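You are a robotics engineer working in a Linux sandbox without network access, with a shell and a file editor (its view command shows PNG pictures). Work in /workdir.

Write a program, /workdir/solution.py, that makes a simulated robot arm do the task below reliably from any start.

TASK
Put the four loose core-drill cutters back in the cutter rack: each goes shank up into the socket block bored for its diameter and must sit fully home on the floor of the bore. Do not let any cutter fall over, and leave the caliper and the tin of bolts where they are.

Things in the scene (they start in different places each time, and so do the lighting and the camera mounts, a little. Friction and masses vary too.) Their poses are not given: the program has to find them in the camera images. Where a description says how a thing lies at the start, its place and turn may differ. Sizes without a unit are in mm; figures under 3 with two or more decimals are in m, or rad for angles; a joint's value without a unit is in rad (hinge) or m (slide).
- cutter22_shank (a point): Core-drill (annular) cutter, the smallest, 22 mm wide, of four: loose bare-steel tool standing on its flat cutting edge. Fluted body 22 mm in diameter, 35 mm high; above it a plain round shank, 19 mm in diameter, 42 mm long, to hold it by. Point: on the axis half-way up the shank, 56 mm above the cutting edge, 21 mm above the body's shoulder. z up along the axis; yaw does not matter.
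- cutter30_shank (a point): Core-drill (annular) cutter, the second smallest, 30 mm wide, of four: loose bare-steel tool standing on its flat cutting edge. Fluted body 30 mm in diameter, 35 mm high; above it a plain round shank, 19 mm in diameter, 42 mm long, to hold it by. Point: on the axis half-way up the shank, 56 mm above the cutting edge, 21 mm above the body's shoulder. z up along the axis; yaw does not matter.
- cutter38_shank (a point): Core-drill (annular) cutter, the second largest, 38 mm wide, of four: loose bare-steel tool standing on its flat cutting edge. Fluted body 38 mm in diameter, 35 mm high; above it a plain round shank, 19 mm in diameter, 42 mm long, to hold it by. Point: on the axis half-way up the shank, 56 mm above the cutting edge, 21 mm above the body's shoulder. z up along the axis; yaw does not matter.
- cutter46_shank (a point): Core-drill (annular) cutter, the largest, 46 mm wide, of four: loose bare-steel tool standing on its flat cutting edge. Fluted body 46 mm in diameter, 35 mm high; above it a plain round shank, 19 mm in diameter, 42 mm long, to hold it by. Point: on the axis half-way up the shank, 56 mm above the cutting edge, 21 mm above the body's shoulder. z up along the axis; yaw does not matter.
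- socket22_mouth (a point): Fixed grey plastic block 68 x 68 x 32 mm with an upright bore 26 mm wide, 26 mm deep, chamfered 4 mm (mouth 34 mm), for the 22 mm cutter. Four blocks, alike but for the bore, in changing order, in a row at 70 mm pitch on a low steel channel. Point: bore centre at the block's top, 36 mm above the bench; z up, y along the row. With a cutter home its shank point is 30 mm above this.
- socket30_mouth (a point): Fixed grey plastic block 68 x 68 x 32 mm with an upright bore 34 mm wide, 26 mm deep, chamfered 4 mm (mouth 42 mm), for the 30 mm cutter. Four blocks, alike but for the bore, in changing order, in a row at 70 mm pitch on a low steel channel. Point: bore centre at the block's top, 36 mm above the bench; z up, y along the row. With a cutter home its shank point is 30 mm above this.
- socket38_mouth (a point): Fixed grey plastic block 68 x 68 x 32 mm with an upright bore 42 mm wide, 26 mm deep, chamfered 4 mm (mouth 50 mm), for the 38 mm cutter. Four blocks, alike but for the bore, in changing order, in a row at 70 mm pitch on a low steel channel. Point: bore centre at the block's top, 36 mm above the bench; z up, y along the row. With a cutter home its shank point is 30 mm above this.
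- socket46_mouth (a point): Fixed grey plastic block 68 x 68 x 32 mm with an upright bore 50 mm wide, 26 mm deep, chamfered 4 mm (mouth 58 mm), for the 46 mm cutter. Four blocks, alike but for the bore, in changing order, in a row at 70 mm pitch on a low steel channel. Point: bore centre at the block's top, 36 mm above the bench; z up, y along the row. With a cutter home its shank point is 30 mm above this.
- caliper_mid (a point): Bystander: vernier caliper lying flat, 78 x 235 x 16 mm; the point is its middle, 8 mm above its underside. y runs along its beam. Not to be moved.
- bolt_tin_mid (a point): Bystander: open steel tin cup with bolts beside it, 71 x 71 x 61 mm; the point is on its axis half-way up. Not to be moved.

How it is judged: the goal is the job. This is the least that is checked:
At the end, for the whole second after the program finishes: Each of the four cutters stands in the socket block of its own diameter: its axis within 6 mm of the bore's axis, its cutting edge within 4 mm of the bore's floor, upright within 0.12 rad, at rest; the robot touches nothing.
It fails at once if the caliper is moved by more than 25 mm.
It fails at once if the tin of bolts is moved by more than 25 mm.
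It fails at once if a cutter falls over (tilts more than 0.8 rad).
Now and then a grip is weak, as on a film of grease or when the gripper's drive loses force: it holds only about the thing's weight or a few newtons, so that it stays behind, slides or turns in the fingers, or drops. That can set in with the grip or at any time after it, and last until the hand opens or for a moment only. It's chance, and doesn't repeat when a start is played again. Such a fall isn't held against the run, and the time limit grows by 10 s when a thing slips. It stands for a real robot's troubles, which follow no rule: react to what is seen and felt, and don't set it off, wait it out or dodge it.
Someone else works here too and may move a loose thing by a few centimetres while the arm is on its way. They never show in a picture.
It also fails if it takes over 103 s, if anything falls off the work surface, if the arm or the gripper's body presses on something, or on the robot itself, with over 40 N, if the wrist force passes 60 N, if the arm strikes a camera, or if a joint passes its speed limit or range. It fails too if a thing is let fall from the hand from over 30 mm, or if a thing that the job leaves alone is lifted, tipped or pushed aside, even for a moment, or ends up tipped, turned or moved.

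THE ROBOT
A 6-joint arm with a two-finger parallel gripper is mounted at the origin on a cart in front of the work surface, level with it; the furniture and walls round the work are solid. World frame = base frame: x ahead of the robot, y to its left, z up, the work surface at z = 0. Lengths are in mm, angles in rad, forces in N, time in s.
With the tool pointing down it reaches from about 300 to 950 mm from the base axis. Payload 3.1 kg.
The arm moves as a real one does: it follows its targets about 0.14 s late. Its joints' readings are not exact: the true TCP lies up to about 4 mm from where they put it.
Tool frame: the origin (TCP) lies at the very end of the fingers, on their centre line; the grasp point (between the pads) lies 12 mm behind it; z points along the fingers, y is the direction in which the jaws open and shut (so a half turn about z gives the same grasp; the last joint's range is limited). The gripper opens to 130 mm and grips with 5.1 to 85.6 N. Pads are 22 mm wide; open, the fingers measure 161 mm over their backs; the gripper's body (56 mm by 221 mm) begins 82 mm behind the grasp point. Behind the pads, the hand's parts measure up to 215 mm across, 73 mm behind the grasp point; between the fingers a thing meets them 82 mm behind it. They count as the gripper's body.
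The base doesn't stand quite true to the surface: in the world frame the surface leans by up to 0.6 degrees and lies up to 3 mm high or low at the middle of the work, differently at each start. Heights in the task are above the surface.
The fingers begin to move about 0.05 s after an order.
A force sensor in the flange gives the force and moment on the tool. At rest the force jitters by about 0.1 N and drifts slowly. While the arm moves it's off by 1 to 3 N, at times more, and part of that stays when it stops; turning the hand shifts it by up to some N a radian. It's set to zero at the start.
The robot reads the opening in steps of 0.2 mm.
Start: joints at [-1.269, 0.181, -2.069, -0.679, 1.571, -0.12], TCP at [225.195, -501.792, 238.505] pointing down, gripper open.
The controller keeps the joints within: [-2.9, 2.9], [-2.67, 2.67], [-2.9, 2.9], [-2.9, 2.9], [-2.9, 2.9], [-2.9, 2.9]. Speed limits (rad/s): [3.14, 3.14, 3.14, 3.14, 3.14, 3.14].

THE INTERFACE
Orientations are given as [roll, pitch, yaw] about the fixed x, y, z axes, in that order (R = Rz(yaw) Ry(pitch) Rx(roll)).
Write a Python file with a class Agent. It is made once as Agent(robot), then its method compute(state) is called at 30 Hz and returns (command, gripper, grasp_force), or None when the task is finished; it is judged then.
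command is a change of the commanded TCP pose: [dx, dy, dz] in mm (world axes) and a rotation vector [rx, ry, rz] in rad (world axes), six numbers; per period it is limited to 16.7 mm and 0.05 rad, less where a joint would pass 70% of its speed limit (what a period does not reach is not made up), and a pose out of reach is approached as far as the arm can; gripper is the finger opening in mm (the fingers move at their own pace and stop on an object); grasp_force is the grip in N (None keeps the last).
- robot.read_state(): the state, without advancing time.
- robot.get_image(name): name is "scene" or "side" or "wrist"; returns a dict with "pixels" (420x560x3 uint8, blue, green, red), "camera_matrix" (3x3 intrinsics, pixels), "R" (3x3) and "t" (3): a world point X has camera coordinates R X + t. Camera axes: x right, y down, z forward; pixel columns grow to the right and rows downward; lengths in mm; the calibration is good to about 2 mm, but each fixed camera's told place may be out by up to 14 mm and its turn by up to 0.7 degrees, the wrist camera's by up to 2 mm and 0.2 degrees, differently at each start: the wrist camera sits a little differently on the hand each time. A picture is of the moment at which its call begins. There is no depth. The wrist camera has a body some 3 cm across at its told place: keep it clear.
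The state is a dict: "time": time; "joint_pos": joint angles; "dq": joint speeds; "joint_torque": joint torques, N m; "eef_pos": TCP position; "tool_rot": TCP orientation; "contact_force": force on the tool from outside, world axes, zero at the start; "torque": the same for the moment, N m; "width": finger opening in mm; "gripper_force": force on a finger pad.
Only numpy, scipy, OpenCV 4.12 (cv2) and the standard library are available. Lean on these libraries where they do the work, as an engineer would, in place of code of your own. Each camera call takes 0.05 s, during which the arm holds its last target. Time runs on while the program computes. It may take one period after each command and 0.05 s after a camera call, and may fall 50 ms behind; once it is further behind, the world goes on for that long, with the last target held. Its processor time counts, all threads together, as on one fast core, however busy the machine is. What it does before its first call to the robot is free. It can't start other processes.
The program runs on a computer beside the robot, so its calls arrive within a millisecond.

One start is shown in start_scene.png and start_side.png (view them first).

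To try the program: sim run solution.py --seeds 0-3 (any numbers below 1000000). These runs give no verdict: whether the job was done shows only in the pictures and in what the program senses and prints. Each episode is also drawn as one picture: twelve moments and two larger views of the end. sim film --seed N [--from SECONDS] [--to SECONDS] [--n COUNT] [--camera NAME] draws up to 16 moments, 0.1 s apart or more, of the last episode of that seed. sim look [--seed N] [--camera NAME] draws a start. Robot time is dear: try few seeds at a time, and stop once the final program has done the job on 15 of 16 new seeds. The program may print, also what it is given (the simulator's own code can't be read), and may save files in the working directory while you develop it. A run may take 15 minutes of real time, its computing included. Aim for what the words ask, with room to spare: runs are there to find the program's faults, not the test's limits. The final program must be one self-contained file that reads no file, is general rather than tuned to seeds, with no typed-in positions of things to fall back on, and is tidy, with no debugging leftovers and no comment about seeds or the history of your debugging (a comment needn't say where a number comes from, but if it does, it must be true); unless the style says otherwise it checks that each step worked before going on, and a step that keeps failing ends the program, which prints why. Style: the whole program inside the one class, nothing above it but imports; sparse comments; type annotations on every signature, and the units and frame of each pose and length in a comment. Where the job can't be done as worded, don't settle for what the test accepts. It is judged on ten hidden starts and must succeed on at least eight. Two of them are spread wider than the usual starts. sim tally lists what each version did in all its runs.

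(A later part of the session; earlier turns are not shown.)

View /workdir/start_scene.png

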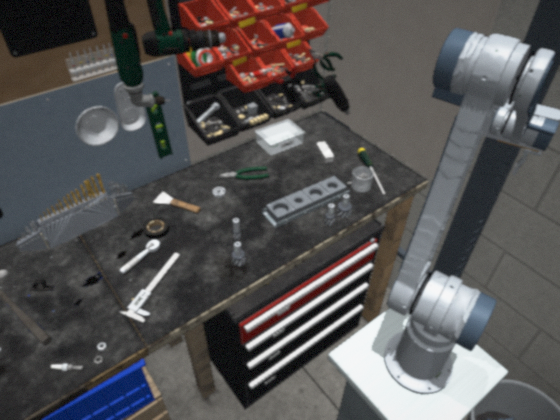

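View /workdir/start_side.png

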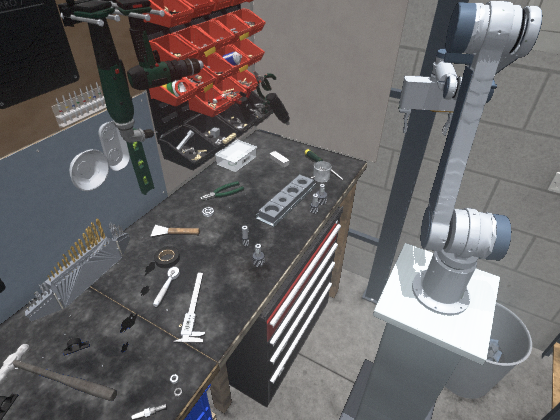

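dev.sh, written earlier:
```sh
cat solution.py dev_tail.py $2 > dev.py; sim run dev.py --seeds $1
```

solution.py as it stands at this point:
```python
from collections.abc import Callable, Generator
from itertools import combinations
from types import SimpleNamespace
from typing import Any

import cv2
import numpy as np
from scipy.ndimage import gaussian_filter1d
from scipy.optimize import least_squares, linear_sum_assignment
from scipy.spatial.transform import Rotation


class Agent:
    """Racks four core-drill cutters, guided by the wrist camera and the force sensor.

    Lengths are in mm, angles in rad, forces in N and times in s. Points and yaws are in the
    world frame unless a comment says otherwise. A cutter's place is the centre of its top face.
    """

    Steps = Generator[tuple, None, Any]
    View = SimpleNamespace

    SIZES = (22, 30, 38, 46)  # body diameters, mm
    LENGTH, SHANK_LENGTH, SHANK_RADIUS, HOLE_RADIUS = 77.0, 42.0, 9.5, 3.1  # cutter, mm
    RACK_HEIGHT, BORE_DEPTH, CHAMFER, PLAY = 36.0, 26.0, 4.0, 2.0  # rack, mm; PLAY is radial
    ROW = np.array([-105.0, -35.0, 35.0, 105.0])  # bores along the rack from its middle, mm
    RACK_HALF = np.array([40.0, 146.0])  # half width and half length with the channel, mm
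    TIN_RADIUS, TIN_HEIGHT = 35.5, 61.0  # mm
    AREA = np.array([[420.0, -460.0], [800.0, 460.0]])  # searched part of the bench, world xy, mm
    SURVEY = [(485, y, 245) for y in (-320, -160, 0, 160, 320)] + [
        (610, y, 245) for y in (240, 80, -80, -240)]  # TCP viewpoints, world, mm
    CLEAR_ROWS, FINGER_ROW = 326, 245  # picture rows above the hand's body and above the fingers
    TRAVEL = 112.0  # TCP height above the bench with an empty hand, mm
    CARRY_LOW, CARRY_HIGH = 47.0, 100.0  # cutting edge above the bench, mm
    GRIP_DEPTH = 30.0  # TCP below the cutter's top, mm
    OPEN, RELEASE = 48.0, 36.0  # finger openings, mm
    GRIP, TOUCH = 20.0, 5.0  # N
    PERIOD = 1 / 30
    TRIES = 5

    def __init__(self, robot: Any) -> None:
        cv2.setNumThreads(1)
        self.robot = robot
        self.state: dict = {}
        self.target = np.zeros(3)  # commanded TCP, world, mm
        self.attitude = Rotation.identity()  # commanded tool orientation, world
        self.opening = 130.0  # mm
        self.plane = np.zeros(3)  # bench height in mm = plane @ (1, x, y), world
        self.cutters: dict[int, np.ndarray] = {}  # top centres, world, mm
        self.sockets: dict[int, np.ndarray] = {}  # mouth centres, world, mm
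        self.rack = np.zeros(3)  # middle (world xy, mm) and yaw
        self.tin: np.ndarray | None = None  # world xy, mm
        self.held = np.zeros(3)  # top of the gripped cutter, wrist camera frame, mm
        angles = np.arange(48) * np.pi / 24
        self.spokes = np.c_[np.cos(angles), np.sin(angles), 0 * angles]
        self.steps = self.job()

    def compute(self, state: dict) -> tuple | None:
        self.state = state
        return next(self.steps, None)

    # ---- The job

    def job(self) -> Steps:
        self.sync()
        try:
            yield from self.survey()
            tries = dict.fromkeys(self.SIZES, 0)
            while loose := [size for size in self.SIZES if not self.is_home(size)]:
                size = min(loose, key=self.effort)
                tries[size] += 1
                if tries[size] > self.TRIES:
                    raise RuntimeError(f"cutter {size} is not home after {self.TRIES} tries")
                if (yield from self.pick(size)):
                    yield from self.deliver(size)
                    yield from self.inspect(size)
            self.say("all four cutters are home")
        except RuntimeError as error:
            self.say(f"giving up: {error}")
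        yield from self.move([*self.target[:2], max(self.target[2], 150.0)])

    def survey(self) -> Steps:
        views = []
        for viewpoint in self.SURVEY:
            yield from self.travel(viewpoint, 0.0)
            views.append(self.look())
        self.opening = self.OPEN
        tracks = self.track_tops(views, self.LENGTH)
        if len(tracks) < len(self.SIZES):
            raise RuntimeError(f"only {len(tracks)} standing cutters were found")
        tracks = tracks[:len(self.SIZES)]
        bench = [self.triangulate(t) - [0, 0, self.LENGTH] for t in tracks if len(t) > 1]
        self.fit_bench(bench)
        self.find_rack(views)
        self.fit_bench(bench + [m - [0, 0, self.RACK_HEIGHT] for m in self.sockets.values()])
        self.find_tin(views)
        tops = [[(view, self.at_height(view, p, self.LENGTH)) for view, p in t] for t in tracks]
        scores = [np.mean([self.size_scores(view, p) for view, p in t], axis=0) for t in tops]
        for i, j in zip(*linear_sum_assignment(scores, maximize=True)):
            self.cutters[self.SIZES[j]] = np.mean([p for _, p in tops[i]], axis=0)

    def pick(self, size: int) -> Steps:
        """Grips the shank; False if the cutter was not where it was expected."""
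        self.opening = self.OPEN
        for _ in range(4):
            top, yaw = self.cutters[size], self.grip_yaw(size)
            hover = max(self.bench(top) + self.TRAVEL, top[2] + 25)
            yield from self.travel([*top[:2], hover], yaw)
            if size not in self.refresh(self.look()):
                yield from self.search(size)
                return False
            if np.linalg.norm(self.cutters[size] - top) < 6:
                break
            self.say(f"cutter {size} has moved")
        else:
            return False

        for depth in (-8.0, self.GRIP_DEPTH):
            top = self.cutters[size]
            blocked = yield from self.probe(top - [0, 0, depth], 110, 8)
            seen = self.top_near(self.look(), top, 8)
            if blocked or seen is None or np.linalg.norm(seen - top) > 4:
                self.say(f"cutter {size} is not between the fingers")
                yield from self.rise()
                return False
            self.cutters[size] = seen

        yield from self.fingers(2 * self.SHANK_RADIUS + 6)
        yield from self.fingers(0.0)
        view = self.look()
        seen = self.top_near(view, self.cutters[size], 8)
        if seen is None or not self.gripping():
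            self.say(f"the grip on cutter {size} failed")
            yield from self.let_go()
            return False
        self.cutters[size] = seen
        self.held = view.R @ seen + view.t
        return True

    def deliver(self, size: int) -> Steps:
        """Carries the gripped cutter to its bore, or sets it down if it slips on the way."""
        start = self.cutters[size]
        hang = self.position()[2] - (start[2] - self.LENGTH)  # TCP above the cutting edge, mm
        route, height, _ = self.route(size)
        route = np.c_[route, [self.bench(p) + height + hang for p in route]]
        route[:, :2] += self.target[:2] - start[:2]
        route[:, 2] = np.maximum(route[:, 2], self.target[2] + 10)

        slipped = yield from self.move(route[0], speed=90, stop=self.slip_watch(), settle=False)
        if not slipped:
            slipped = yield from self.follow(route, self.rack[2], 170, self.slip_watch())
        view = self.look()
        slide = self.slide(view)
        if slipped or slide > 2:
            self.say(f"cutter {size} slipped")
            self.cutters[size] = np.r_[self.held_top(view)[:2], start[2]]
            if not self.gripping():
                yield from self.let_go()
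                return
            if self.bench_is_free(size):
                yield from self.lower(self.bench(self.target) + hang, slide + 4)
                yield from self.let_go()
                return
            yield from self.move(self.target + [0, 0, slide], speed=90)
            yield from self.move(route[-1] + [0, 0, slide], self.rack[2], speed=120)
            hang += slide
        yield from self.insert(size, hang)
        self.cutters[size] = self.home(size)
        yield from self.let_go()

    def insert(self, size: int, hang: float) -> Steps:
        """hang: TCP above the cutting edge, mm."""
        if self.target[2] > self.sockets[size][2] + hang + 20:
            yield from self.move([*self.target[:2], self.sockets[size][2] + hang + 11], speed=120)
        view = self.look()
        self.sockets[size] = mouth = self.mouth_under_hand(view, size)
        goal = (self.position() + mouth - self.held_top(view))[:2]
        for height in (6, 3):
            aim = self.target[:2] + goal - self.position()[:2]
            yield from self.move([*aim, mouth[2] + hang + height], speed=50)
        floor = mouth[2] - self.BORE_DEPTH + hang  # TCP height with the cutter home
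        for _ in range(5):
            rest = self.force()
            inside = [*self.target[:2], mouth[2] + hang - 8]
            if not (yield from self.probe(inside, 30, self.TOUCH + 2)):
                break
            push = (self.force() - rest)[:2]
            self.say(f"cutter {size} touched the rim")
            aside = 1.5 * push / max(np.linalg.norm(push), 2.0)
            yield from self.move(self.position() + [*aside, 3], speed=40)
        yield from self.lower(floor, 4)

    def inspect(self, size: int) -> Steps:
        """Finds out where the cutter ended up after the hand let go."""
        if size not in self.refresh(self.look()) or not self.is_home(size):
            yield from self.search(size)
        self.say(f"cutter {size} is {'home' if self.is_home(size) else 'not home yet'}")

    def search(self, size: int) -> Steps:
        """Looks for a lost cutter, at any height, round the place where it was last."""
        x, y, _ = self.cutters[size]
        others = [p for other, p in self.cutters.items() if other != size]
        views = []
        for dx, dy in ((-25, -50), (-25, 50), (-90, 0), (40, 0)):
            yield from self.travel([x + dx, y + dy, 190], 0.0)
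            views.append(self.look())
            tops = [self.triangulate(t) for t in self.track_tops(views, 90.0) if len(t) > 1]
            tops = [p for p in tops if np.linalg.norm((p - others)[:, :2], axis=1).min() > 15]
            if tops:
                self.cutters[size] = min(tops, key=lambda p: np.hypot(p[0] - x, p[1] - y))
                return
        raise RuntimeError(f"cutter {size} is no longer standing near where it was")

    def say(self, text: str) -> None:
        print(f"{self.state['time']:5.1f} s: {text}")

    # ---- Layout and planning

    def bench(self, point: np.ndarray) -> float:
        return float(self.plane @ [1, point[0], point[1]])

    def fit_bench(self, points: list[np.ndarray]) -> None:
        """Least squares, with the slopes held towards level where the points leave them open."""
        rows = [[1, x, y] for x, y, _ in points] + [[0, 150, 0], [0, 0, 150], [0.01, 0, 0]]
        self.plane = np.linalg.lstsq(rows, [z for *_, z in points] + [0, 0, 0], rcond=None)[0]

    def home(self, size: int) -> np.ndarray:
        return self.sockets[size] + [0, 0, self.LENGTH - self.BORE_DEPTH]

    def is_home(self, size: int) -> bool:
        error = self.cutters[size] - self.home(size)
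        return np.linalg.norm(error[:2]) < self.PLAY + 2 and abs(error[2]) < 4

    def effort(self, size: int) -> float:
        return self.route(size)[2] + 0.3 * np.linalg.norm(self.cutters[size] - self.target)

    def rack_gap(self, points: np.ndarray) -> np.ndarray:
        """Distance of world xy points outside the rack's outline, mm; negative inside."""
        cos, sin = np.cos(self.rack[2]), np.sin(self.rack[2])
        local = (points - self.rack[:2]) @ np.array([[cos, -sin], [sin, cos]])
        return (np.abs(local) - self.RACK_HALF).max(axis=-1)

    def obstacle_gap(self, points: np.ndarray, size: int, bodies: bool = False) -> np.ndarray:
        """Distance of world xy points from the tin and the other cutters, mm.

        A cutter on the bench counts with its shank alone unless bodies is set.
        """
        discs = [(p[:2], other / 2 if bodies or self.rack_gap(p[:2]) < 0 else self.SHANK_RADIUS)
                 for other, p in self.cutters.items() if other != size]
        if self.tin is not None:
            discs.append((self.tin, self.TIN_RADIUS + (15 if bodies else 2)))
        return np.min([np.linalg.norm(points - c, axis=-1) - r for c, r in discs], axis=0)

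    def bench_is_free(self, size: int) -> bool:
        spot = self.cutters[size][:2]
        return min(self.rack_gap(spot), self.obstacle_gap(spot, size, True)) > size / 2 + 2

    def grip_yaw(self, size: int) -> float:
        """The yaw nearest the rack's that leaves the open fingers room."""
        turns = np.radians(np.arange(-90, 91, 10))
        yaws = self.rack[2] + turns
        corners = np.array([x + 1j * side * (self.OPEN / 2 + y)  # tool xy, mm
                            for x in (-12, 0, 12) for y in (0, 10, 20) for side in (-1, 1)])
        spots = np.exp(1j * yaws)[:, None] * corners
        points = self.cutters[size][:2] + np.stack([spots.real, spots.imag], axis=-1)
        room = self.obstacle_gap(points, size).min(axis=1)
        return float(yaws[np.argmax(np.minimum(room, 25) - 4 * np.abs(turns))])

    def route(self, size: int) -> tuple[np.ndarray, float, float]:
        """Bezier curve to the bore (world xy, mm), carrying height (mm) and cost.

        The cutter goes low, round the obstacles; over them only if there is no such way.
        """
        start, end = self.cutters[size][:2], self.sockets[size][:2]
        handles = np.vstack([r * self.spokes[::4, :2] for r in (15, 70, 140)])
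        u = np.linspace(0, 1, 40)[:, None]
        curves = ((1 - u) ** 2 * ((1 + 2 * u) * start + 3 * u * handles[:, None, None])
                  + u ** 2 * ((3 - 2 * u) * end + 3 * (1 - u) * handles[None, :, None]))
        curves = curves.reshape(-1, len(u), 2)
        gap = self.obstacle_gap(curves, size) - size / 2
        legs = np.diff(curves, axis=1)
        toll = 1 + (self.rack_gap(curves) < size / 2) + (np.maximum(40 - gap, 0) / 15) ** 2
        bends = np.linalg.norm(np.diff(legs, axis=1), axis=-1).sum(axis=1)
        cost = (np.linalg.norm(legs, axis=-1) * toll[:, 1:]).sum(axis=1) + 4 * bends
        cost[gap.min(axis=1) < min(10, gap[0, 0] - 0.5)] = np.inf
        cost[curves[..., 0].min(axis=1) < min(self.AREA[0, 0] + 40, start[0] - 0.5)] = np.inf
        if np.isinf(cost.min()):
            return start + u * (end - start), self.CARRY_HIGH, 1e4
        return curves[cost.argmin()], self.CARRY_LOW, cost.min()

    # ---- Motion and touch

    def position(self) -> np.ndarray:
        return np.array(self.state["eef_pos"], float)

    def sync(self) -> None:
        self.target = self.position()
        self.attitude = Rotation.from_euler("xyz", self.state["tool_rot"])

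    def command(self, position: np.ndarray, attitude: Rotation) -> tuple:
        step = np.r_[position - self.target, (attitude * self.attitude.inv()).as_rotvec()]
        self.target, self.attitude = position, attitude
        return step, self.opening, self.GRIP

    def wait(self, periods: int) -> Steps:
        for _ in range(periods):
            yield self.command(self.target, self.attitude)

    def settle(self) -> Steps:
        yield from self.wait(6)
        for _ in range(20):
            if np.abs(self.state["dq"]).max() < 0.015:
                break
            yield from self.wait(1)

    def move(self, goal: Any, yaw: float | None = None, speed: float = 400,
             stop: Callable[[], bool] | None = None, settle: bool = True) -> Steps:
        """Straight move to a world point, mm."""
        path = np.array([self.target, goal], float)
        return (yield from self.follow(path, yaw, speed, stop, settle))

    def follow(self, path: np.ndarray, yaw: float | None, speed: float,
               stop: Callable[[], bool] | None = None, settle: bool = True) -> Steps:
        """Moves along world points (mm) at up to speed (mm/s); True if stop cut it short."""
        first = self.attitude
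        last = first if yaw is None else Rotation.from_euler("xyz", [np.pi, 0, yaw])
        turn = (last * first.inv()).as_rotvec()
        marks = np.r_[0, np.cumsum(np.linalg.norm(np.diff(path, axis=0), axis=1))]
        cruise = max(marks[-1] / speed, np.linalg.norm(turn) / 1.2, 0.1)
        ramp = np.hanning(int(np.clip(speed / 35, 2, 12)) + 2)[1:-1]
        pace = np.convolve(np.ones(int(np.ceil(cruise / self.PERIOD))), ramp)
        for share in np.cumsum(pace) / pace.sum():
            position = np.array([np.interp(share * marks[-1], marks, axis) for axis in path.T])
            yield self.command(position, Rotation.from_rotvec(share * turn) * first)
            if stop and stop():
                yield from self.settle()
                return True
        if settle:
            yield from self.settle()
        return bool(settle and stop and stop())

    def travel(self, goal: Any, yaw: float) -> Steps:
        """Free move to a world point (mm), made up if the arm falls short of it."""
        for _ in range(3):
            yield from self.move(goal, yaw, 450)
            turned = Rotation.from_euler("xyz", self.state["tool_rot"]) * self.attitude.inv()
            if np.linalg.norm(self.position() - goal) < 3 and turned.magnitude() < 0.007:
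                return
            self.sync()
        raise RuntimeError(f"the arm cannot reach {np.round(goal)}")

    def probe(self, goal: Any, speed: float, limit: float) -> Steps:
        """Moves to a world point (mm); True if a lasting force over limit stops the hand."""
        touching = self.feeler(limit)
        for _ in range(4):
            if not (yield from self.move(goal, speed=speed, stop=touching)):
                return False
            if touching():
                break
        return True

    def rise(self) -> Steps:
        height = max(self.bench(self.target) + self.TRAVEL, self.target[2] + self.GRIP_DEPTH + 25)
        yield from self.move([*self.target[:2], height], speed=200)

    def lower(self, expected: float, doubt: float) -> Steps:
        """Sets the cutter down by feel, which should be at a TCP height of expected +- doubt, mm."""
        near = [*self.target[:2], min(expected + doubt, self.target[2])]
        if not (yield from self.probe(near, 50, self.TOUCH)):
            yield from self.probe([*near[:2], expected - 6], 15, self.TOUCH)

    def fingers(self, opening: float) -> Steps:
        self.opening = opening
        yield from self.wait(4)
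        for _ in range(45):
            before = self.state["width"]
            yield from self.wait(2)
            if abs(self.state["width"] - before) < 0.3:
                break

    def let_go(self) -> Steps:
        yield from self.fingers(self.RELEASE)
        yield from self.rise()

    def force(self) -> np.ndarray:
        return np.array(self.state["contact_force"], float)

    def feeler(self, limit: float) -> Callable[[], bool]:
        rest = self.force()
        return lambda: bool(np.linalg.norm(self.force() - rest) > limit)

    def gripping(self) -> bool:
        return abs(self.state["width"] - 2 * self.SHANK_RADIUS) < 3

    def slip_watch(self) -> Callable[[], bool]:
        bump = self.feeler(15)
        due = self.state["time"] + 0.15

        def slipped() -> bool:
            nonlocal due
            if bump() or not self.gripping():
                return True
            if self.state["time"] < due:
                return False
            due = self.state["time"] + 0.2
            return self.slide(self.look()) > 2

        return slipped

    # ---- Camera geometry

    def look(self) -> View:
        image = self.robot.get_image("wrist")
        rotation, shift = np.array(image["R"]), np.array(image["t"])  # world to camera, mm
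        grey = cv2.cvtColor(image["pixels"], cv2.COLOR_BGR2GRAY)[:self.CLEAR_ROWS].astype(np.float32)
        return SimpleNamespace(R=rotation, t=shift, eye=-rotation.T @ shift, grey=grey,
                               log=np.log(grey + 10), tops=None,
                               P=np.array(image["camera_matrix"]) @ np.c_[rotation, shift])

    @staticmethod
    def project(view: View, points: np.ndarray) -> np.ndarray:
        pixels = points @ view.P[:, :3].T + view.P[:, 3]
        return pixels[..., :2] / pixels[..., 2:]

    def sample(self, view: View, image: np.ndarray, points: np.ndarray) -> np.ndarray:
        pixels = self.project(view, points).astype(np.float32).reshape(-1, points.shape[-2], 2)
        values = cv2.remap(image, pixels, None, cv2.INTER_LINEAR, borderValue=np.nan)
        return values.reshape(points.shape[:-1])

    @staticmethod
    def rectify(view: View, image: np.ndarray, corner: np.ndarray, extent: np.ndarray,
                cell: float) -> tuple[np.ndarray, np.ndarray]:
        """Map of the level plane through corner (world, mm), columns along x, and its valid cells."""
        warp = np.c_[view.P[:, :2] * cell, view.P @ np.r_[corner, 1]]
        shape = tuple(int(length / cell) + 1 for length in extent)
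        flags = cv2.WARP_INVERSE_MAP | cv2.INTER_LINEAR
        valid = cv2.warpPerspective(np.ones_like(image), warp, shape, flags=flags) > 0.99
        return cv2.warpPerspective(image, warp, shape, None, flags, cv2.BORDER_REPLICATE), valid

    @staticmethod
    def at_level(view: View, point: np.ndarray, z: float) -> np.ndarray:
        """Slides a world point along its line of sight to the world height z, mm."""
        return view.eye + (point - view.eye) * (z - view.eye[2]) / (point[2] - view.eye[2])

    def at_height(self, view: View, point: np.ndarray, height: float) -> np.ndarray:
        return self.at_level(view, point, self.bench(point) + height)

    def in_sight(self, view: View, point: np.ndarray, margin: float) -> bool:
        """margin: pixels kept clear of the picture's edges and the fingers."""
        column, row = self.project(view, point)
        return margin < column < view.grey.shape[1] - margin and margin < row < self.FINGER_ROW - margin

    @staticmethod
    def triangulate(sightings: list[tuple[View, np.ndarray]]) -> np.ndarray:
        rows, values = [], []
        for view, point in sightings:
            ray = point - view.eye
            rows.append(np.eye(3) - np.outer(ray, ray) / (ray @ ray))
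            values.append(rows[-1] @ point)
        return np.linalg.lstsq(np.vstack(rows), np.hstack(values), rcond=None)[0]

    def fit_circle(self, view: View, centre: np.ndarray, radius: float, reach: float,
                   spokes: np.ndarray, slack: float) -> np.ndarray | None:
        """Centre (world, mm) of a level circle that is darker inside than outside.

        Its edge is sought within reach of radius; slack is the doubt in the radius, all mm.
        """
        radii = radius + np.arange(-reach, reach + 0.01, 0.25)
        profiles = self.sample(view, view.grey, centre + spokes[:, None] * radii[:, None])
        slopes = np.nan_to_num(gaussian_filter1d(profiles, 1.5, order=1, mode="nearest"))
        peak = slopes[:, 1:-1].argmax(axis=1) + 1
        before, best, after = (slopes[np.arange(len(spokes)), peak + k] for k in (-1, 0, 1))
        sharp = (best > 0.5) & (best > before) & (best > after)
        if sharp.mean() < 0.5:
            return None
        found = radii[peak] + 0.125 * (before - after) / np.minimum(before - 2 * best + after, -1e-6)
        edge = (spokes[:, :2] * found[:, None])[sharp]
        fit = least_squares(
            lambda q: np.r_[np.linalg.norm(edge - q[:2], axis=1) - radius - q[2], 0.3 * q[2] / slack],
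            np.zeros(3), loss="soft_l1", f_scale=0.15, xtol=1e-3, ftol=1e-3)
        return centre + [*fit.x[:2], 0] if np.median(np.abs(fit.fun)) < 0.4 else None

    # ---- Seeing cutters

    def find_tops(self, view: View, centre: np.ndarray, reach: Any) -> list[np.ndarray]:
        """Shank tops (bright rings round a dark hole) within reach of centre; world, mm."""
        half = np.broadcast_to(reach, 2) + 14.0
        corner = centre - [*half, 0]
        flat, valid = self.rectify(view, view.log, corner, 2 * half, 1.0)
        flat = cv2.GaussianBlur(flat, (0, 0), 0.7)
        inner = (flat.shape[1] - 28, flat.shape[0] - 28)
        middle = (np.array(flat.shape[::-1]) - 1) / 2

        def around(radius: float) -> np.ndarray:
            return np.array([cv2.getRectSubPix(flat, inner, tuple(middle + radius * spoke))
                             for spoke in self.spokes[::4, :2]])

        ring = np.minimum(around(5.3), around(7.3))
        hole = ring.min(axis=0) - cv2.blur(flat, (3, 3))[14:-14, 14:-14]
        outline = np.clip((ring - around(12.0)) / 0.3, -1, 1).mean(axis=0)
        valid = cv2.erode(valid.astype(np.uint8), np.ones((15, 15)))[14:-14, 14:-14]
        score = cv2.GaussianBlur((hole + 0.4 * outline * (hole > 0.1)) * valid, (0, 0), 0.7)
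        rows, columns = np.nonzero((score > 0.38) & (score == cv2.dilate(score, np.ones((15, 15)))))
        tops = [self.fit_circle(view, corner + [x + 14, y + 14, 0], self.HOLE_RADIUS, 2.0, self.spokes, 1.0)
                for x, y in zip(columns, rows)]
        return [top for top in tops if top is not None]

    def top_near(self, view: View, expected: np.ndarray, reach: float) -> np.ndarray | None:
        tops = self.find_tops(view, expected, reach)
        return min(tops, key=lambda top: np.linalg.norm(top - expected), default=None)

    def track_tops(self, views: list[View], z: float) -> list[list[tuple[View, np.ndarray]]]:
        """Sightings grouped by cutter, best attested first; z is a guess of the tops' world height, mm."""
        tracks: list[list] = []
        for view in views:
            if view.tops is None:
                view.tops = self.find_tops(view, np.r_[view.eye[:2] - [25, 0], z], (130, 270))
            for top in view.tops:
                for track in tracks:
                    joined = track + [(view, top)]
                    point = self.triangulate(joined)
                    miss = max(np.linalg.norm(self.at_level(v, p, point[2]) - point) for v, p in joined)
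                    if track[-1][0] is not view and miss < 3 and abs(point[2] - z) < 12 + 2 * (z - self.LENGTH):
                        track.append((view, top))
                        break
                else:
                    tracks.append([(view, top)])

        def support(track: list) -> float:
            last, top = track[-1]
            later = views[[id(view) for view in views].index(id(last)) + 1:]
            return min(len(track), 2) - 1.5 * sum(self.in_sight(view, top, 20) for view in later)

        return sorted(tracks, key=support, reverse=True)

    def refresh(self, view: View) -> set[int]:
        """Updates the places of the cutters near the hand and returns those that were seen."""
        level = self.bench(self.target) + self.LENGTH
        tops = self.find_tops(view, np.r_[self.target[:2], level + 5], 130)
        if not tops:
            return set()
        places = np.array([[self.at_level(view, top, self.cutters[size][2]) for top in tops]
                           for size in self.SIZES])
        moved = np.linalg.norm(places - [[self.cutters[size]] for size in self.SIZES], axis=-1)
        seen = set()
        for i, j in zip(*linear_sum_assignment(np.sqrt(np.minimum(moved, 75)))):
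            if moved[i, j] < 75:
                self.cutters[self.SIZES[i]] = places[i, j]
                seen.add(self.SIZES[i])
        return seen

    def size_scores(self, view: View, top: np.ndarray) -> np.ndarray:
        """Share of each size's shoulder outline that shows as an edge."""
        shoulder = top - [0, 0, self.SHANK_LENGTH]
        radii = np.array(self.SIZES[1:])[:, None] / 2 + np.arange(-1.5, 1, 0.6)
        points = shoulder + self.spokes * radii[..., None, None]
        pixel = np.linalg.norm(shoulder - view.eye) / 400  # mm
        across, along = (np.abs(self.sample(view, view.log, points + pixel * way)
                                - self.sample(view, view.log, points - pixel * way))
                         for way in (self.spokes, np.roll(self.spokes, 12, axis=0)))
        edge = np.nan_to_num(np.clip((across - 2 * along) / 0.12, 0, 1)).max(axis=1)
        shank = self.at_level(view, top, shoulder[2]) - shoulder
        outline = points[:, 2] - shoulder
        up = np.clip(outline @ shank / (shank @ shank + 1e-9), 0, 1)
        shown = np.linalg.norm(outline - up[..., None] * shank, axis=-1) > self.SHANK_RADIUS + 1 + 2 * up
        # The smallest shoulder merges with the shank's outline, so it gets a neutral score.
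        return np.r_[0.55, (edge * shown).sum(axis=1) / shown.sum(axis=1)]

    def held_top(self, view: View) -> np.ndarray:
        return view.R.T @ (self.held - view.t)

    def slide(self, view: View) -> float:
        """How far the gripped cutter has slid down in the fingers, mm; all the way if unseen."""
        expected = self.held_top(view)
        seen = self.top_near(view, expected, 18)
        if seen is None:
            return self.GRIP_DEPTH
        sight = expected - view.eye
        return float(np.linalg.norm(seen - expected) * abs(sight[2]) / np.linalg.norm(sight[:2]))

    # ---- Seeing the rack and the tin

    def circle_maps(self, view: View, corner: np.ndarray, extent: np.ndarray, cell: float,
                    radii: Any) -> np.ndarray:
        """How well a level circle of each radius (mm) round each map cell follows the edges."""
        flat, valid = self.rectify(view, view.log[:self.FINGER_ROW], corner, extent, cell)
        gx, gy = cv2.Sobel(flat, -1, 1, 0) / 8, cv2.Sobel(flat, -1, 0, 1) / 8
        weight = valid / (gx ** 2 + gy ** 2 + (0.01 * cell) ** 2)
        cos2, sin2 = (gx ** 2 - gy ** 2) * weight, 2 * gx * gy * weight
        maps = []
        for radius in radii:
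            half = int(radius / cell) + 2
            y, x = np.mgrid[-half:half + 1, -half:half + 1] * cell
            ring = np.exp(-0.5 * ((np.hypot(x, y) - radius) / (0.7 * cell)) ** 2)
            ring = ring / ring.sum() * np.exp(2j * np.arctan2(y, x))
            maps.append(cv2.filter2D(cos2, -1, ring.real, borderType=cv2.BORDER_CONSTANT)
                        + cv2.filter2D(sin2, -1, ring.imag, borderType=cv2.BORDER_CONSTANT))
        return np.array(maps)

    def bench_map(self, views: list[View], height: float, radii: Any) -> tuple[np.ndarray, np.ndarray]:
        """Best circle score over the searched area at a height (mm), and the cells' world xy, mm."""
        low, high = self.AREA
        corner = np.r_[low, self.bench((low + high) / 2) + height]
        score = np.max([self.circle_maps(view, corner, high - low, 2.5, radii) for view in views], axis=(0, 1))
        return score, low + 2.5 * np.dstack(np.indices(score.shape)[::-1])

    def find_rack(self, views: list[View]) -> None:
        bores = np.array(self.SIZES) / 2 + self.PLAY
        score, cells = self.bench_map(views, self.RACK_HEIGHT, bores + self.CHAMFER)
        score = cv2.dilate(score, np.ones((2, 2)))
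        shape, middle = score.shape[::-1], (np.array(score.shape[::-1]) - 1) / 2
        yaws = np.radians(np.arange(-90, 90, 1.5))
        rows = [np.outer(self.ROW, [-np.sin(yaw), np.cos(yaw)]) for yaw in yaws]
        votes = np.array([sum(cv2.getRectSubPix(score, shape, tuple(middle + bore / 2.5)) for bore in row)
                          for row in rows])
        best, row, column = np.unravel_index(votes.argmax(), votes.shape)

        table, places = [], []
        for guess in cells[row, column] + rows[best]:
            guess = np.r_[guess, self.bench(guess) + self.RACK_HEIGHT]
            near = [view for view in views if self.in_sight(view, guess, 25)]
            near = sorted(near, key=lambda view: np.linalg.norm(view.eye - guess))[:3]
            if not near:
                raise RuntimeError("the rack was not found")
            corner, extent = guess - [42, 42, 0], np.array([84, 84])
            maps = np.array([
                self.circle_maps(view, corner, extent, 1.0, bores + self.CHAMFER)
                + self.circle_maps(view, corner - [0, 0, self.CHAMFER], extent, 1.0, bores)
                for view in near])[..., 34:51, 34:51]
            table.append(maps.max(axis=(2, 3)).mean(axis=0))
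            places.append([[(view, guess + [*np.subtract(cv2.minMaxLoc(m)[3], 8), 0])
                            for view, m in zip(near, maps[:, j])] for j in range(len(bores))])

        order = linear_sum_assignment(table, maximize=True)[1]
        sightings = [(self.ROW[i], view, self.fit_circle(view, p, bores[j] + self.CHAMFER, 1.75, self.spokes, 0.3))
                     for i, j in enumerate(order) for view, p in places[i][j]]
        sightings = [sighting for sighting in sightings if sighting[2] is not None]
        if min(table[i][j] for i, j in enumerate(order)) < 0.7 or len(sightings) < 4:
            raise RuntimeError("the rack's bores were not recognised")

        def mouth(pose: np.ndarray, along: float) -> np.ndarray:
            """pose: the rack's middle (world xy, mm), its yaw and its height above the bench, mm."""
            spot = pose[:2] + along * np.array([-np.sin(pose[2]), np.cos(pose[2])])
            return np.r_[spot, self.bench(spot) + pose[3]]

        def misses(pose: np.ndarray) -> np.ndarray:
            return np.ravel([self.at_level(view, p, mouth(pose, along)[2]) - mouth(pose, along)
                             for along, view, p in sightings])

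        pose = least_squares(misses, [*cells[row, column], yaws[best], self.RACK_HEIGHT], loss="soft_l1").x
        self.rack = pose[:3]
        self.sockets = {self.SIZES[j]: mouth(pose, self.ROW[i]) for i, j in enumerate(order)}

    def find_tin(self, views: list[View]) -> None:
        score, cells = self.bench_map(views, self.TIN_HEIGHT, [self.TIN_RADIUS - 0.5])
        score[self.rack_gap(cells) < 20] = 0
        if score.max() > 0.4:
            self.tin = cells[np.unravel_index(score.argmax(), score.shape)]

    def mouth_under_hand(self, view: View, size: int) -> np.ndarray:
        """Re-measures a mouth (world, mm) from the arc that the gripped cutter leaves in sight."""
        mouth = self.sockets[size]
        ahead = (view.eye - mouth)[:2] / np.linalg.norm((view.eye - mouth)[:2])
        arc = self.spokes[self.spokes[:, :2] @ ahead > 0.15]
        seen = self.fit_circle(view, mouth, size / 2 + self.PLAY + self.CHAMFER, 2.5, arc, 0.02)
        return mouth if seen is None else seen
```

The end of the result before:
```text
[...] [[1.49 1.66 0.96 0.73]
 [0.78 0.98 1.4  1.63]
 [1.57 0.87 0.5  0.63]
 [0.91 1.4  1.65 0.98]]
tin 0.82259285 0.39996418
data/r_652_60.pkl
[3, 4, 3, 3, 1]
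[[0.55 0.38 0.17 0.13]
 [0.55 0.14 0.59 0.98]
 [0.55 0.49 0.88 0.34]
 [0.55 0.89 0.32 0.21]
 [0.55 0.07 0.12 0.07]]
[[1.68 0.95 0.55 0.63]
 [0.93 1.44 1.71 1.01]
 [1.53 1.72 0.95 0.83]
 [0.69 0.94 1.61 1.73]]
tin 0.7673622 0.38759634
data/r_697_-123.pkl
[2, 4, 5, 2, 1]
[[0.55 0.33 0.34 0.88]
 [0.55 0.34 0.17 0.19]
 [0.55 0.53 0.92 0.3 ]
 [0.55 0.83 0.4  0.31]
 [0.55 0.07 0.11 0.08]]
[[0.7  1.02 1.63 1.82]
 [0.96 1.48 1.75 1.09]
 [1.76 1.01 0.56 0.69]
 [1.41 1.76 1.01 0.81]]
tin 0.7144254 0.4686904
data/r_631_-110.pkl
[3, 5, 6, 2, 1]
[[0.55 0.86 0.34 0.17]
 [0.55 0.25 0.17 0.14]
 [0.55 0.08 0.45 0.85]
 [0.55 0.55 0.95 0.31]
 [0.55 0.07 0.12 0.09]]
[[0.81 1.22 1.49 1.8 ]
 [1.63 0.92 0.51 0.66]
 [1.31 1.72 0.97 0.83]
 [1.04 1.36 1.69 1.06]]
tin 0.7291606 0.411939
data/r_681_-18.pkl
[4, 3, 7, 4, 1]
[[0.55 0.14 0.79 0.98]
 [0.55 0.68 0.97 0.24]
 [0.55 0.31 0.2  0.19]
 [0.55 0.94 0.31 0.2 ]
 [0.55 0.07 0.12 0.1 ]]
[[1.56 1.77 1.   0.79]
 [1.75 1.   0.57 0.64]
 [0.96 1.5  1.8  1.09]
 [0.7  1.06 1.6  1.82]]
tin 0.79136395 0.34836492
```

```bash
cd /workdir; python3 - <<'E'
s=open('solution.py').read()
def rep(a,b):
    global s
    assert s.count(a)==1,a
    s=s.replace(a,b)
def block(start,end,new):
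    global s
    i=s.index(start);j=s.index(end,i);s=s[:i]+new+s[j:]
rep("from itertools import combinations\n","")
rep("[800.0, 460.0]]","[820.0, 460.0]]")
rep("(610, y, 245)","(630, y, 245)")
rep("""    TRAVEL = 112.0  # TCP height above the bench with an empty hand, mm
""","""    HEADROOM = 25.0  # TCP above the highest cutter with an empty hand, mm
""")
rep("""    OPEN, RELEASE""","""    SLIP = 2.0  # slide in the fingers that counts as a slip, mm
    OPEN, RELEASE""")
rep("    PERIOD = 1 / 30\n","    PERIOD = 1 / 30  # s\n")
block("    def job(self)","    def say(self",'''    def job(self) -> Steps:
        self.sync()
        try:
            yield from self.survey()
            tries = dict.fromkeys(self.SIZES, 0)
            while self.loose():
                size = min(self.loose(), key=self.effort)
                tries[size] += 1
                if tries[size] > self.TRIES:
                    raise RuntimeError(f"cutter {size} is not home after {self.TRIES} tries")
                if (yield from self.pick(size)):
                    yield from self.deliver(size)
                    yield from self.inspect(size)
                if not self.loose():
                    yield from self.confirm()
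            self.say("all four cutters are home")
        except RuntimeError as error:
            self.say(f"giving up: {error}")

    def survey(self) -> Steps:
        """Finds the cutters, their sizes, the rack, the tin and the bench's height."""
        views: list = []
        for viewpoint in self.SURVEY:
            views.append((yield from self.look_from(viewpoint)))
        tracks = self.track_tops(views, self.LENGTH, 12)
        glimpses = [track[0][1] for track in tracks if len(track) == 1]
        extra = [(x - 20, y - np.copysign(40, y), 200) for x, y, _ in glimpses[:4]]
        extra += [(540, y, 200) for y in range(-360, 361, 120)]
        while len(tracks := [track for track in tracks if len(track) > 1]) < len(self.SIZES):
            if not extra:
                raise RuntimeError(f"only {len(tracks)} standing cutters were found")
            views.append((yield from self.look_from(extra.pop(0))))
            tracks = self.track_tops(views, self.LENGTH, 12)
        tracks = tracks[:len(self.SIZES)]
        self.opening = self.OPEN

        bench = [self.triangulate(track) - [0, 0, self.LENGTH] for track in tracks]
        self.fit_bench(bench)
        self.find_rack(views)
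        self.fit_bench(bench + [m - [0, 0, self.RACK_HEIGHT] for m in self.sockets.values()])
        self.find_tin(views)
        tracks = [[(view, self.at_height(view, top, self.LENGTH)) for view, top in t] for t in tracks]
        scores = [np.mean([self.size_scores(*sighting) for sighting in t], axis=0) for t in tracks]
        for i, j in zip(*linear_sum_assignment(scores, maximize=True)):
            self.cutters[self.SIZES[j]] = np.mean([top for _, top in tracks[i]], axis=0)

    def pick(self, size: int) -> Steps:
        """Grips the shank; False, with the hand back up, if that did not work."""
        self.opening = self.OPEN
        top, yaw = self.cutters[size], self.grip_yaw(size)
        for _ in range(3):
            if not self.refresh((yield from self.look_from([*top[:2], self.safe_height()], yaw)), size):
                yield from self.search(size)
                return False
            moved, turned = np.linalg.norm(self.cutters[size] - top), abs(self.grip_yaw(size) - yaw)
            if moved < 6 and turned < 0.4:
                break
            self.say(f"something moved; aiming at cutter {size} anew")
            top, yaw = self.cutters[size], self.grip_yaw(size)

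        for depth in (-8.0, self.GRIP_DEPTH):  # TCP below the cutter's top, mm
            top = self.cutters[size]
            blocked = yield from self.probe(top - [0, 0, depth], 110, 8)
            if blocked or not self.refresh(self.look(), size) or np.linalg.norm(self.cutters[size] - top) > 4:
                self.say(f"cutter {size} is not between the fingers")
                yield from self.rise()
                return False

        yield from self.fingers(2 * self.SHANK_RADIUS + 6)
        yield from self.fingers(0.0)
        view = self.look()
        seen = self.top_near(view, self.cutters[size], 8)
        if seen is None or not self.gripping():
            self.say(f"the grip on cutter {size} failed")
            yield from self.let_go()
            return False
        self.hold(view, seen)
        self.cutters[size] = seen
        return True

    def deliver(self, size: int) -> Steps:
        """Carries the gripped cutter to its bore, or sets it down if it slips on the way."""
        start = self.cutters[size]
        for _ in range(3):
            curve, height, _ = self.route(size)
            height = max(height, start[2] - self.LENGTH - self.bench(start) + 10)
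            path = np.c_[curve - curve[0] + self.target[:2],
                         [self.bench(spot) + height + self.hang for spot in curve]]
            slipped = yield from self.move(path[0], speed=90, stop=self.slip_watch(), settle=False)
            if not slipped:
                slipped = yield from self.follow(path, self.rack[2], 170, self.slip_watch())
            view = self.look()
            slide, top = self.slide(view), self.held_top(view)
            self.cutters[size] = np.r_[top[:2], start[2]]
            if not slipped and slide < self.SLIP:
                yield from self.insert(size)
                break
            self.say(f"cutter {size} slipped")
            if not self.gripping():
                break
            unmoved = np.linalg.norm(top[:2] - start[:2]) < 5
            if unmoved or self.bench_is_free(size):
                footing = start[2] - self.LENGTH if unmoved else self.bench(top)
                yield from self.lower(footing + self.hang, slide + 4)
                break
            self.hold(view, top - [0, 0, slide])
        else:
            yield from self.lower(self.bench(self.target) + self.hang, self.RACK_HEIGHT + 4)
        yield from self.let_go()

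    def insert(self, size: int) -> Steps:
        """Centres the gripped cutter over its bore and feels its way to the floor."""
        level = self.sockets[size][2] + self.hang  # TCP height with the edge at the mouth, world, mm
        if self.target[2] > level + 16:
            yield from self.probe([*self.target[:2], level + 11], 120, 8)
        view = self.look()
        # Mouth and cutter are measured in one picture, so the camera's mounting error cancels.
        goal = (view.tcp + self.mouth_under_hand(view, size) - self.held_top(view))[:2]
        for height in (7, 3):
            aim = self.target[:2] + 0.8 * (goal - self.position()[:2])
            yield from self.probe([*aim, level + height], 40, 8)
        for _ in range(5):
            rest = self.force()
            if not (yield from self.probe([*self.target[:2], level - 8], 30, self.TOUCH + 2)):
                break
            self.say(f"cutter {size} touched the rim")
            push = (self.force() - rest)[:2]
            aside = 1.5 * push / max(np.linalg.norm(push), 2.0)
            yield from self.move([*(self.target[:2] + aside), self.position()[2] + 3], speed=40)
        yield from self.lower(level - self.BORE_DEPTH, 4)
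        self.cutters[size] = self.home(size)

    def inspect(self, size: int) -> Steps:
        """Finds out where the cutter ended up after the hand let go."""
        seen = self.refresh(self.look(), size)
        if not seen or np.linalg.norm(self.cutters[size] - self.home(size)) > self.PLAY + 1.5:
            yield from self.search(size)
        self.say(f"cutter {size} is {'not home yet' if size in self.loose() else 'home'}")

    def search(self, size: int) -> Steps:
        """Looks for a cutter, on the bench or the rack, round the place where it was last."""
        x, y, _ = self.cutters[size]
        others = [top for other, top in self.cutters.items() if other != size]
        views: list = []
        for dx, dy in ((-25, -50), (-25, 50), (-80, 0), (40, 0)):
            views.append((yield from self.look_from([x + dx, y + dy, 190])))
            tops = [top for top in self.locate_tops(views)
                    if np.linalg.norm((top - others)[:, :2], axis=1).min() > 15]
            if tops:
                self.cutters[size] = tops[np.argmin([np.hypot(*(top[:2] - [x, y])) for top in tops])]
                return
        raise RuntimeError(f"cutter {size} is no longer standing near where it was")

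    def confirm(self) -> Steps:
        """Measures the place and height of every cutter in the rack."""
        views: list = []
        side = np.copysign(55, self.target[1] - self.rack[1])
        for dy in (side, -side):
            views.append((yield from self.look_from([self.rack[0] - 25, self.rack[1] + dy, 200])))
        tops = self.locate_tops(views)
        for size in self.SIZES:
            if not any(self.is_home(size, top) for top in tops):
                yield from self.search(size)

''')
block("    def is_home(","    def effort(",'''    def is_home(self, size: int, top: np.ndarray) -> bool:
        error = top - self.home(size)
        return bool(np.linalg.norm(error[:2]) < self.PLAY + 4 and abs(error[2]) < 5)

    def loose(self) -> list[int]:
        return [size for size, top in self.cutters.items() if not self.is_home(size, top)]

    def safe_height(self) -> float:
        """World height at which the empty hand clears every cutter, mm."""
        tops = [*self.cutters.values(), *map(self.home, self.SIZES)]
        return max(top[2] for top in tops) + self.HEADROOM

''')
block("    def settle(","    def move(",'''    def settle(self) -> Steps:
        speeds = []
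        while len(speeds) < 7 or (max(speeds[-2:]) > 0.015 and len(speeds) < 25):
            yield from self.wait(1)
            speeds.append(np.abs(self.state["dq"]).max())

''')
block("    def travel(","    def probe(",'''    def look_from(self, goal: Any, yaw: float = 0.0) -> Steps:
        """Takes a picture with the TCP at a world point (mm), made up to if the arm falls short."""
        for _ in range(3):
            yield from self.move(goal, yaw, 450)
            turned = Rotation.from_euler("xyz", self.state["tool_rot"]) * self.attitude.inv()
            if np.linalg.norm(self.position() - goal) < 3.5 and turned.magnitude() < 0.008:
                return self.look()
            self.sync()
        raise RuntimeError(f"the arm cannot reach {np.round(goal)}")

''')
rep("""max(self.bench(self.target) + self.TRAVEL, self.target[2] + self.GRIP_DEPTH + 25)""","""max(self.safe_height(), self.target[2] + self.GRIP_DEPTH + self.HEADROOM)""")
rep("self.slide(self.look()) > 2","self.slide(self.look()) > self.SLIP")
rep("""        image = self.robot.get_image("wrist")
""","""        self.state = self.robot.read_state()
        image = self.robot.get_image("wrist")
""")
rep("""log=np.log(grey + 10), tops=None,""","""log=np.log(grey + 10), tops=None, time=self.state["time"], tcp=self.position(),""")
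block("    def track_tops(","    def size_scores(",'''    def track_tops(self, views: list[View], z: float, doubt: float) -> list[Track]:
        """Sightings grouped by cutter, best attested first, for tops at world height z +- doubt, mm."""
        tracks: list = []
        for view in views:
            if view.tops is None:
                view.tops = self.find_tops(view, np.r_[view.eye[:2] - [25, 0], z], (130, 270))
            for top in view.tops:
                for track in tracks:
                    joined = track + [(view, top)]
                    point = self.triangulate(joined)
                    miss = max(np.linalg.norm(self.at_level(v, p, point[2]) - point) for v, p in joined)
                    if track[-1][0] is not view and miss < 3 and abs(point[2] - z) < doubt:
                        track.append((view, top))
                        break
                else:
                    tracks.append([(view, top)])

        def standing(track: list) -> tuple[bool, int]:
            """A track that ends before another begins close by is the old place of a moved cutter."""
            last, top = track[-1]
            stale = any(len(other) > 1 and other[0][0].time > last.time
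                        and np.linalg.norm(other[0][1] - top) < self.NUDGE for other in tracks)
            return not stale, len(track)

        return sorted(tracks, key=standing, reverse=True)

    def locate_tops(self, views: list[View]) -> list[np.ndarray]:
        """Tops (world, mm) of cutters that stand on the bench, in the rack or on it."""
        z = self.bench(self.target) + self.LENGTH + self.RACK_HEIGHT / 2
        return [self.triangulate(track) for track in self.track_tops(views, z, 30) if len(track) > 1]

    def refresh(self, view: View, wanted: int) -> bool:
        """Updates the wanted cutter's place and that of any moved neighbour; False if it is unseen."""
        tops = self.find_tops(view, np.r_[view.tcp[:2], self.cutters[wanted][2]], 110)
        if not tops:
            return False
        known = np.array([self.cutters[size] for size in self.SIZES])
        places = np.array([[self.at_level(view, top, z) for top in tops] for z in known[:, 2]])
        moved = np.linalg.norm(places - known[:, None], axis=-1)
        seen = False
        for i, j in zip(*linear_sum_assignment(np.sqrt(np.minimum(moved, self.NUDGE)))):
            if moved[i, j] < self.NUDGE and (self.SIZES[i] == wanted or moved[i, j] > 8):
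                self.cutters[self.SIZES[i]] = places[i, j]
                seen |= self.SIZES[i] == wanted
        return seen

''')
rep("    View = SimpleNamespace\n","    View = SimpleNamespace\n    Track = list[tuple[View, np.ndarray]]  # sightings: a view and a world point (mm) on its line of sight\n")
rep("def triangulate(sightings: list[tuple[View, np.ndarray]])","def triangulate(sightings: Track)")
rep("    SLIP = 2.0","    NUDGE = 70.0  # farthest that someone else is taken to move a cutter, mm\n    SLIP = 2.0")
rep("""    def held_top(""","""    def hold(self, view: View, top: np.ndarray) -> None:
        \"\"\"Notes how the cutter with this top (world, mm) sits in the hand.\"\"\"
        self.held = view.R @ top + view.t
        self.hang = view.tcp[2] - top[2] + self.LENGTH

    def held_top(""")
rep("""        angles = np.arange(48)""","""        self.hang = 0.0  # TCP above the gripped cutter's cutting edge, mm
        angles = np.arange(48)""")
open('solution.py','w').write(s)
E
cat > fault.py <<'E'

F0 = Agent
class Agent(F0):
    """drops each cutter once, at a different stage"""
    plan=['stay','bench','top','slide']
    def __init__(s,r): super().__init__(r); s.cur=None; s.until=-1; s.done=set(); s.k=0; s.armed=None
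    def deliver(s,size):
        s.cur=size; s.armed=None
        if size not in s.done:
            s.done.add(size); s.armed=s.plan[s.k]; s.k+=1; s.p0=s.position()
        yield from super().deliver(size); s.cur=None; s.armed=None
    def compute(s,st):
        out=super().compute(st)
        if out is None: return out
        p=np.array(st['eef_pos']);t=st['time']
        if s.armed:
            d=np.linalg.norm((p-s.p0)[:2]); g=s.rack_gap(p[:2]); dur={'stay':1.2,'bench':.4,'top':.4,'slide':.05,'edge':.4,'bore':.5}[s.armed]
            if {'stay':True,'bench':d>25,'top':g<-8,'slide':g<s.cur/2+12,'edge':g<8,'bore':np.linalg.norm(p[:2]-s.sockets[s.cur][:2])<4}[s.armed]:
                s.say('>>> FAULT '+s.armed); s.until=t+dur; s.armed=None
        if t<s.until and out[1]==0: out=(out[0],20.5,out[2])
        return out
E
sh dev.sh 5-6 fault.py
```

```text
seed 5: ran (52.81 s, 2.51 s of it while the program computed)
  peaks (forces smoothed over 0.04 s; joint_speed as a share of its limit): {'wrist_N': 14.68, 'joint_speed': 0.32}
  printed:
     10.6 s: plane [-1.67  3.54  3.96] rack [666.    34.85  -0.09] tin [ 652.5 -330. ]
       cut {30: array([ 513.2 , -238.06,   76.21]), 22: array([487.88, -53.08,  76.85]), 46: array([507.22,  38.55,  77.28]), 38: array([487.58, 196.57,  77.84])}
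       soc {38: array([656.77, -69.74,  36.58]), 30: array([662.92,  -0.01,  36.84]), 46: array([669.07,  69.72,  37.1 ]), 22: array([675.23, 139.44,  37.35])}
     16.5 s:    pick 46 True d [ 1.68 -2.13  0.  ] w 18.444 yaw -0.09 off [-0.27 -1.3  29.7 ] h 47.0
     16.5 s: >>> FAULT stay
     17.2 s: cutter 46 slipped
     18.1 s:    lowered 21.92 tgt 18.14 F [-4.19 -2.43 14.1 ]
     21.2 s: cutter 46 is not home yet
     21.2 s:    home err [-158.78  -31.88  -11.76]
     24.4 s:    pick 46 True d [ 0.91 -2.75  0.  ] w 18.444 yaw -0.09 off [-0.32 -1.31 29.7 ] h 47.0
     25.1 s: cutter 46 slipped
     27.6 s:    lowered -5.69 tgt -6.00 F [-1.29 -2.14  1.28]
     30.8 s: cutter 46 is not home yet
     30.8 s:    home err [-158.98  -33.6   -12.18]
     34.0 s:    pick 46 True d [ 0.82 -2.73 -0.  ] w 18.444 yaw -0.09 off [-0.35 -1.32 29.7 ] h 47.0
     36.6 s:    mouth corr [0.24 0.59 0.  ] held err [ 0.61 -1.34] slide 0.0945756957966889
     39.5 s:    lowered -1.09 tgt -4.25 F [-3.19 -1.89  9.5 ]
     40.7 s: cutter 46 is home
     40.7 s:    home err [ 2.1  -0.03  0.  ]
     44.3 s:    pick 22 True d [ 1.6  -2.21  0.  ] w 18.602999999999998 yaw -0.09 off [-0.14 -1.46 29.73] h 47.0
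     45.5 s: >>> FAULT bench
     46.0 s: cutter 22 slipped
     51.1 s: giving up: cutter 22 is no longer standing near where it was
    data/r_665_34.pkl
seed 6: ran (93.33 s, 4.25 s of it while the program computed)
  peaks (forces smoothed over 0.04 s; joint_speed as a share of its limit): {'wrist_N': 12.06, 'joint_speed': 0.34}
  printed:
     10.9 s: plane [ 5.74 -0.56  1.18] rack [699.93 -48.37  -0.05] tin [ 672.5 -290. ]
       cut {22: array([617.93,  -0.4 ,  82.39]), 38: array([ 557.28, -126.15,   82.28]), 30: array([ 595.24, -305.7 ,   82.04]), 46: array([585.8 , 258.69,  82.72])}
       soc {46: array([ 694.35, -153.22,   41.17]), 22: array([698.07, -83.32,  41.25]), 38: array([701.79, -13.42,  41.33]), 30: array([705.5 ,  56.48,  41.41])}
     17.4 s:    pick 22 True d [ 1.65 -1.9   0.  ] w 18.602999999999998 yaw -0.05 off [ 0.72 -1.58 29.88] h 47.0
     17.4 s: >>> FAULT stay
     18.1 s: cutter 22 slipped
     19.1 s:    lowered 21.93 tgt 17.72 F [-5.01  0.23 11.78]
     22.1 s: cutter 22 is not home yet
     22.1 s:    home err [-79.98  82.01 -10.49]
     25.2 s:    pick 22 True d [ 1.04 -1.26 -0.  ] w 18.444 yaw -0.05 off [ 0.58 -1.6  29.86] h 47.0
     27.3 s:    mouth corr [0.47 0.18 0.  ] held err [0.78 1.07] slide 0.08683792145156453
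     30.2 s:    lowered -0.94 tgt -3.75 F [-5.68  0.26  9.45]
     31.5 s: cutter 22 is home
     31.5 s:    home err [1.94 1.33 0.  ]
     34.7 s:    pick 38 True d [ 1.85 -1.26 -0.  ] w 18.444 yaw -0.05 off [ 0.86 -1.35 29.95] h 47.0
     35.9 s: >>> FAULT bench
     36.5 s: cutter 38 slipped
     39.7 s: cutter 38 is not home yet
     39.7 s:    home err [-119.46  -64.51  -10.35]
     42.7 s:    pick 38 True d [ 1.34 -0.87  0.  ] w 18.444 yaw -0.05 off [ 0.66 -1.46 29.89] h 47.0
     45.1 s:    mouth corr [0.48 0.31 0.  ] held err [0.82 0.58] slide 0.13486637203273047
     48.0 s:    lowered -0.62 tgt -3.25 F [-5.59 -0.28  8.08]
     49.1 s: cutter 38 is home
     49.1 s:    home err [1.84 0.1  0.  ]
     52.6 s:    pick 30 True d [ 1.56 -1.24 -0.  ] w 18.444 yaw -0.05 off [ 0.82 -1.5  29.93] h 47.0
     56.7 s: >>> FAULT top
     57.1 s: cutter 30 slipped
     57.4 s: cutter 30 slipped
     60.5 s: cutter 30 is not home yet
     60.5 s:    home err [-20.55   0.53  25.21]
     63.9 s:    pick 30 True d [-2.09 -2.5  -0.  ] w 18.444 yaw -0.75 off [-0.74 -1.28 29.85] h 47.0
     65.4 s:    mouth corr [0.46 0.45 0.  ] held err [-0.3   0.85] slide 0.06964163094409978
     68.3 s:    lowered -1.11 tgt -3.75 F [-5.19  0.4   8.86]
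     69.5 s: cutter 30 is home
     69.5 s:    home err [1.26 0.65 0.  ]
     72.8 s:    pick 46 True d [ 1.6  -1.87  0.  ] w 18.444 yaw -0.05 off [ 0.82 -1.37 29.89] h 47.0
     76.6 s: >>> FAULT slide
     77.1 s: cutter 46 slipped
     80.2 s: cutter 46 is not home yet
     80.2 s:    home err [-61.59  21.49 -10.49]
     83.2 s:    pick 46 True d [ 1.44 -0.51  0.  ] w 18.444 yaw -0.05 off [ 0.76 -1.42 29.9 ] h 47.0
     85.0 s:    mouth corr [0.31 0.05 0.  ] held err [0.85 1.7 ] slide 0.08914483510125146
     87.9 s:    lowered -0.68 tgt -2.75 F [-5.82  0.3   6.57]
     89.0 s: cutter 46 is home
     89.0 s:    home err [ 0.86 -0.72  0.  ]
     90.8 s: all four cutters are home
    data/r_699_-48.pkl
seed 5 drawn, picture: /workdir/pics/film_13_5.png
seed 6 drawn, picture: /workdir/pics/film_13_6.png
2 run
```

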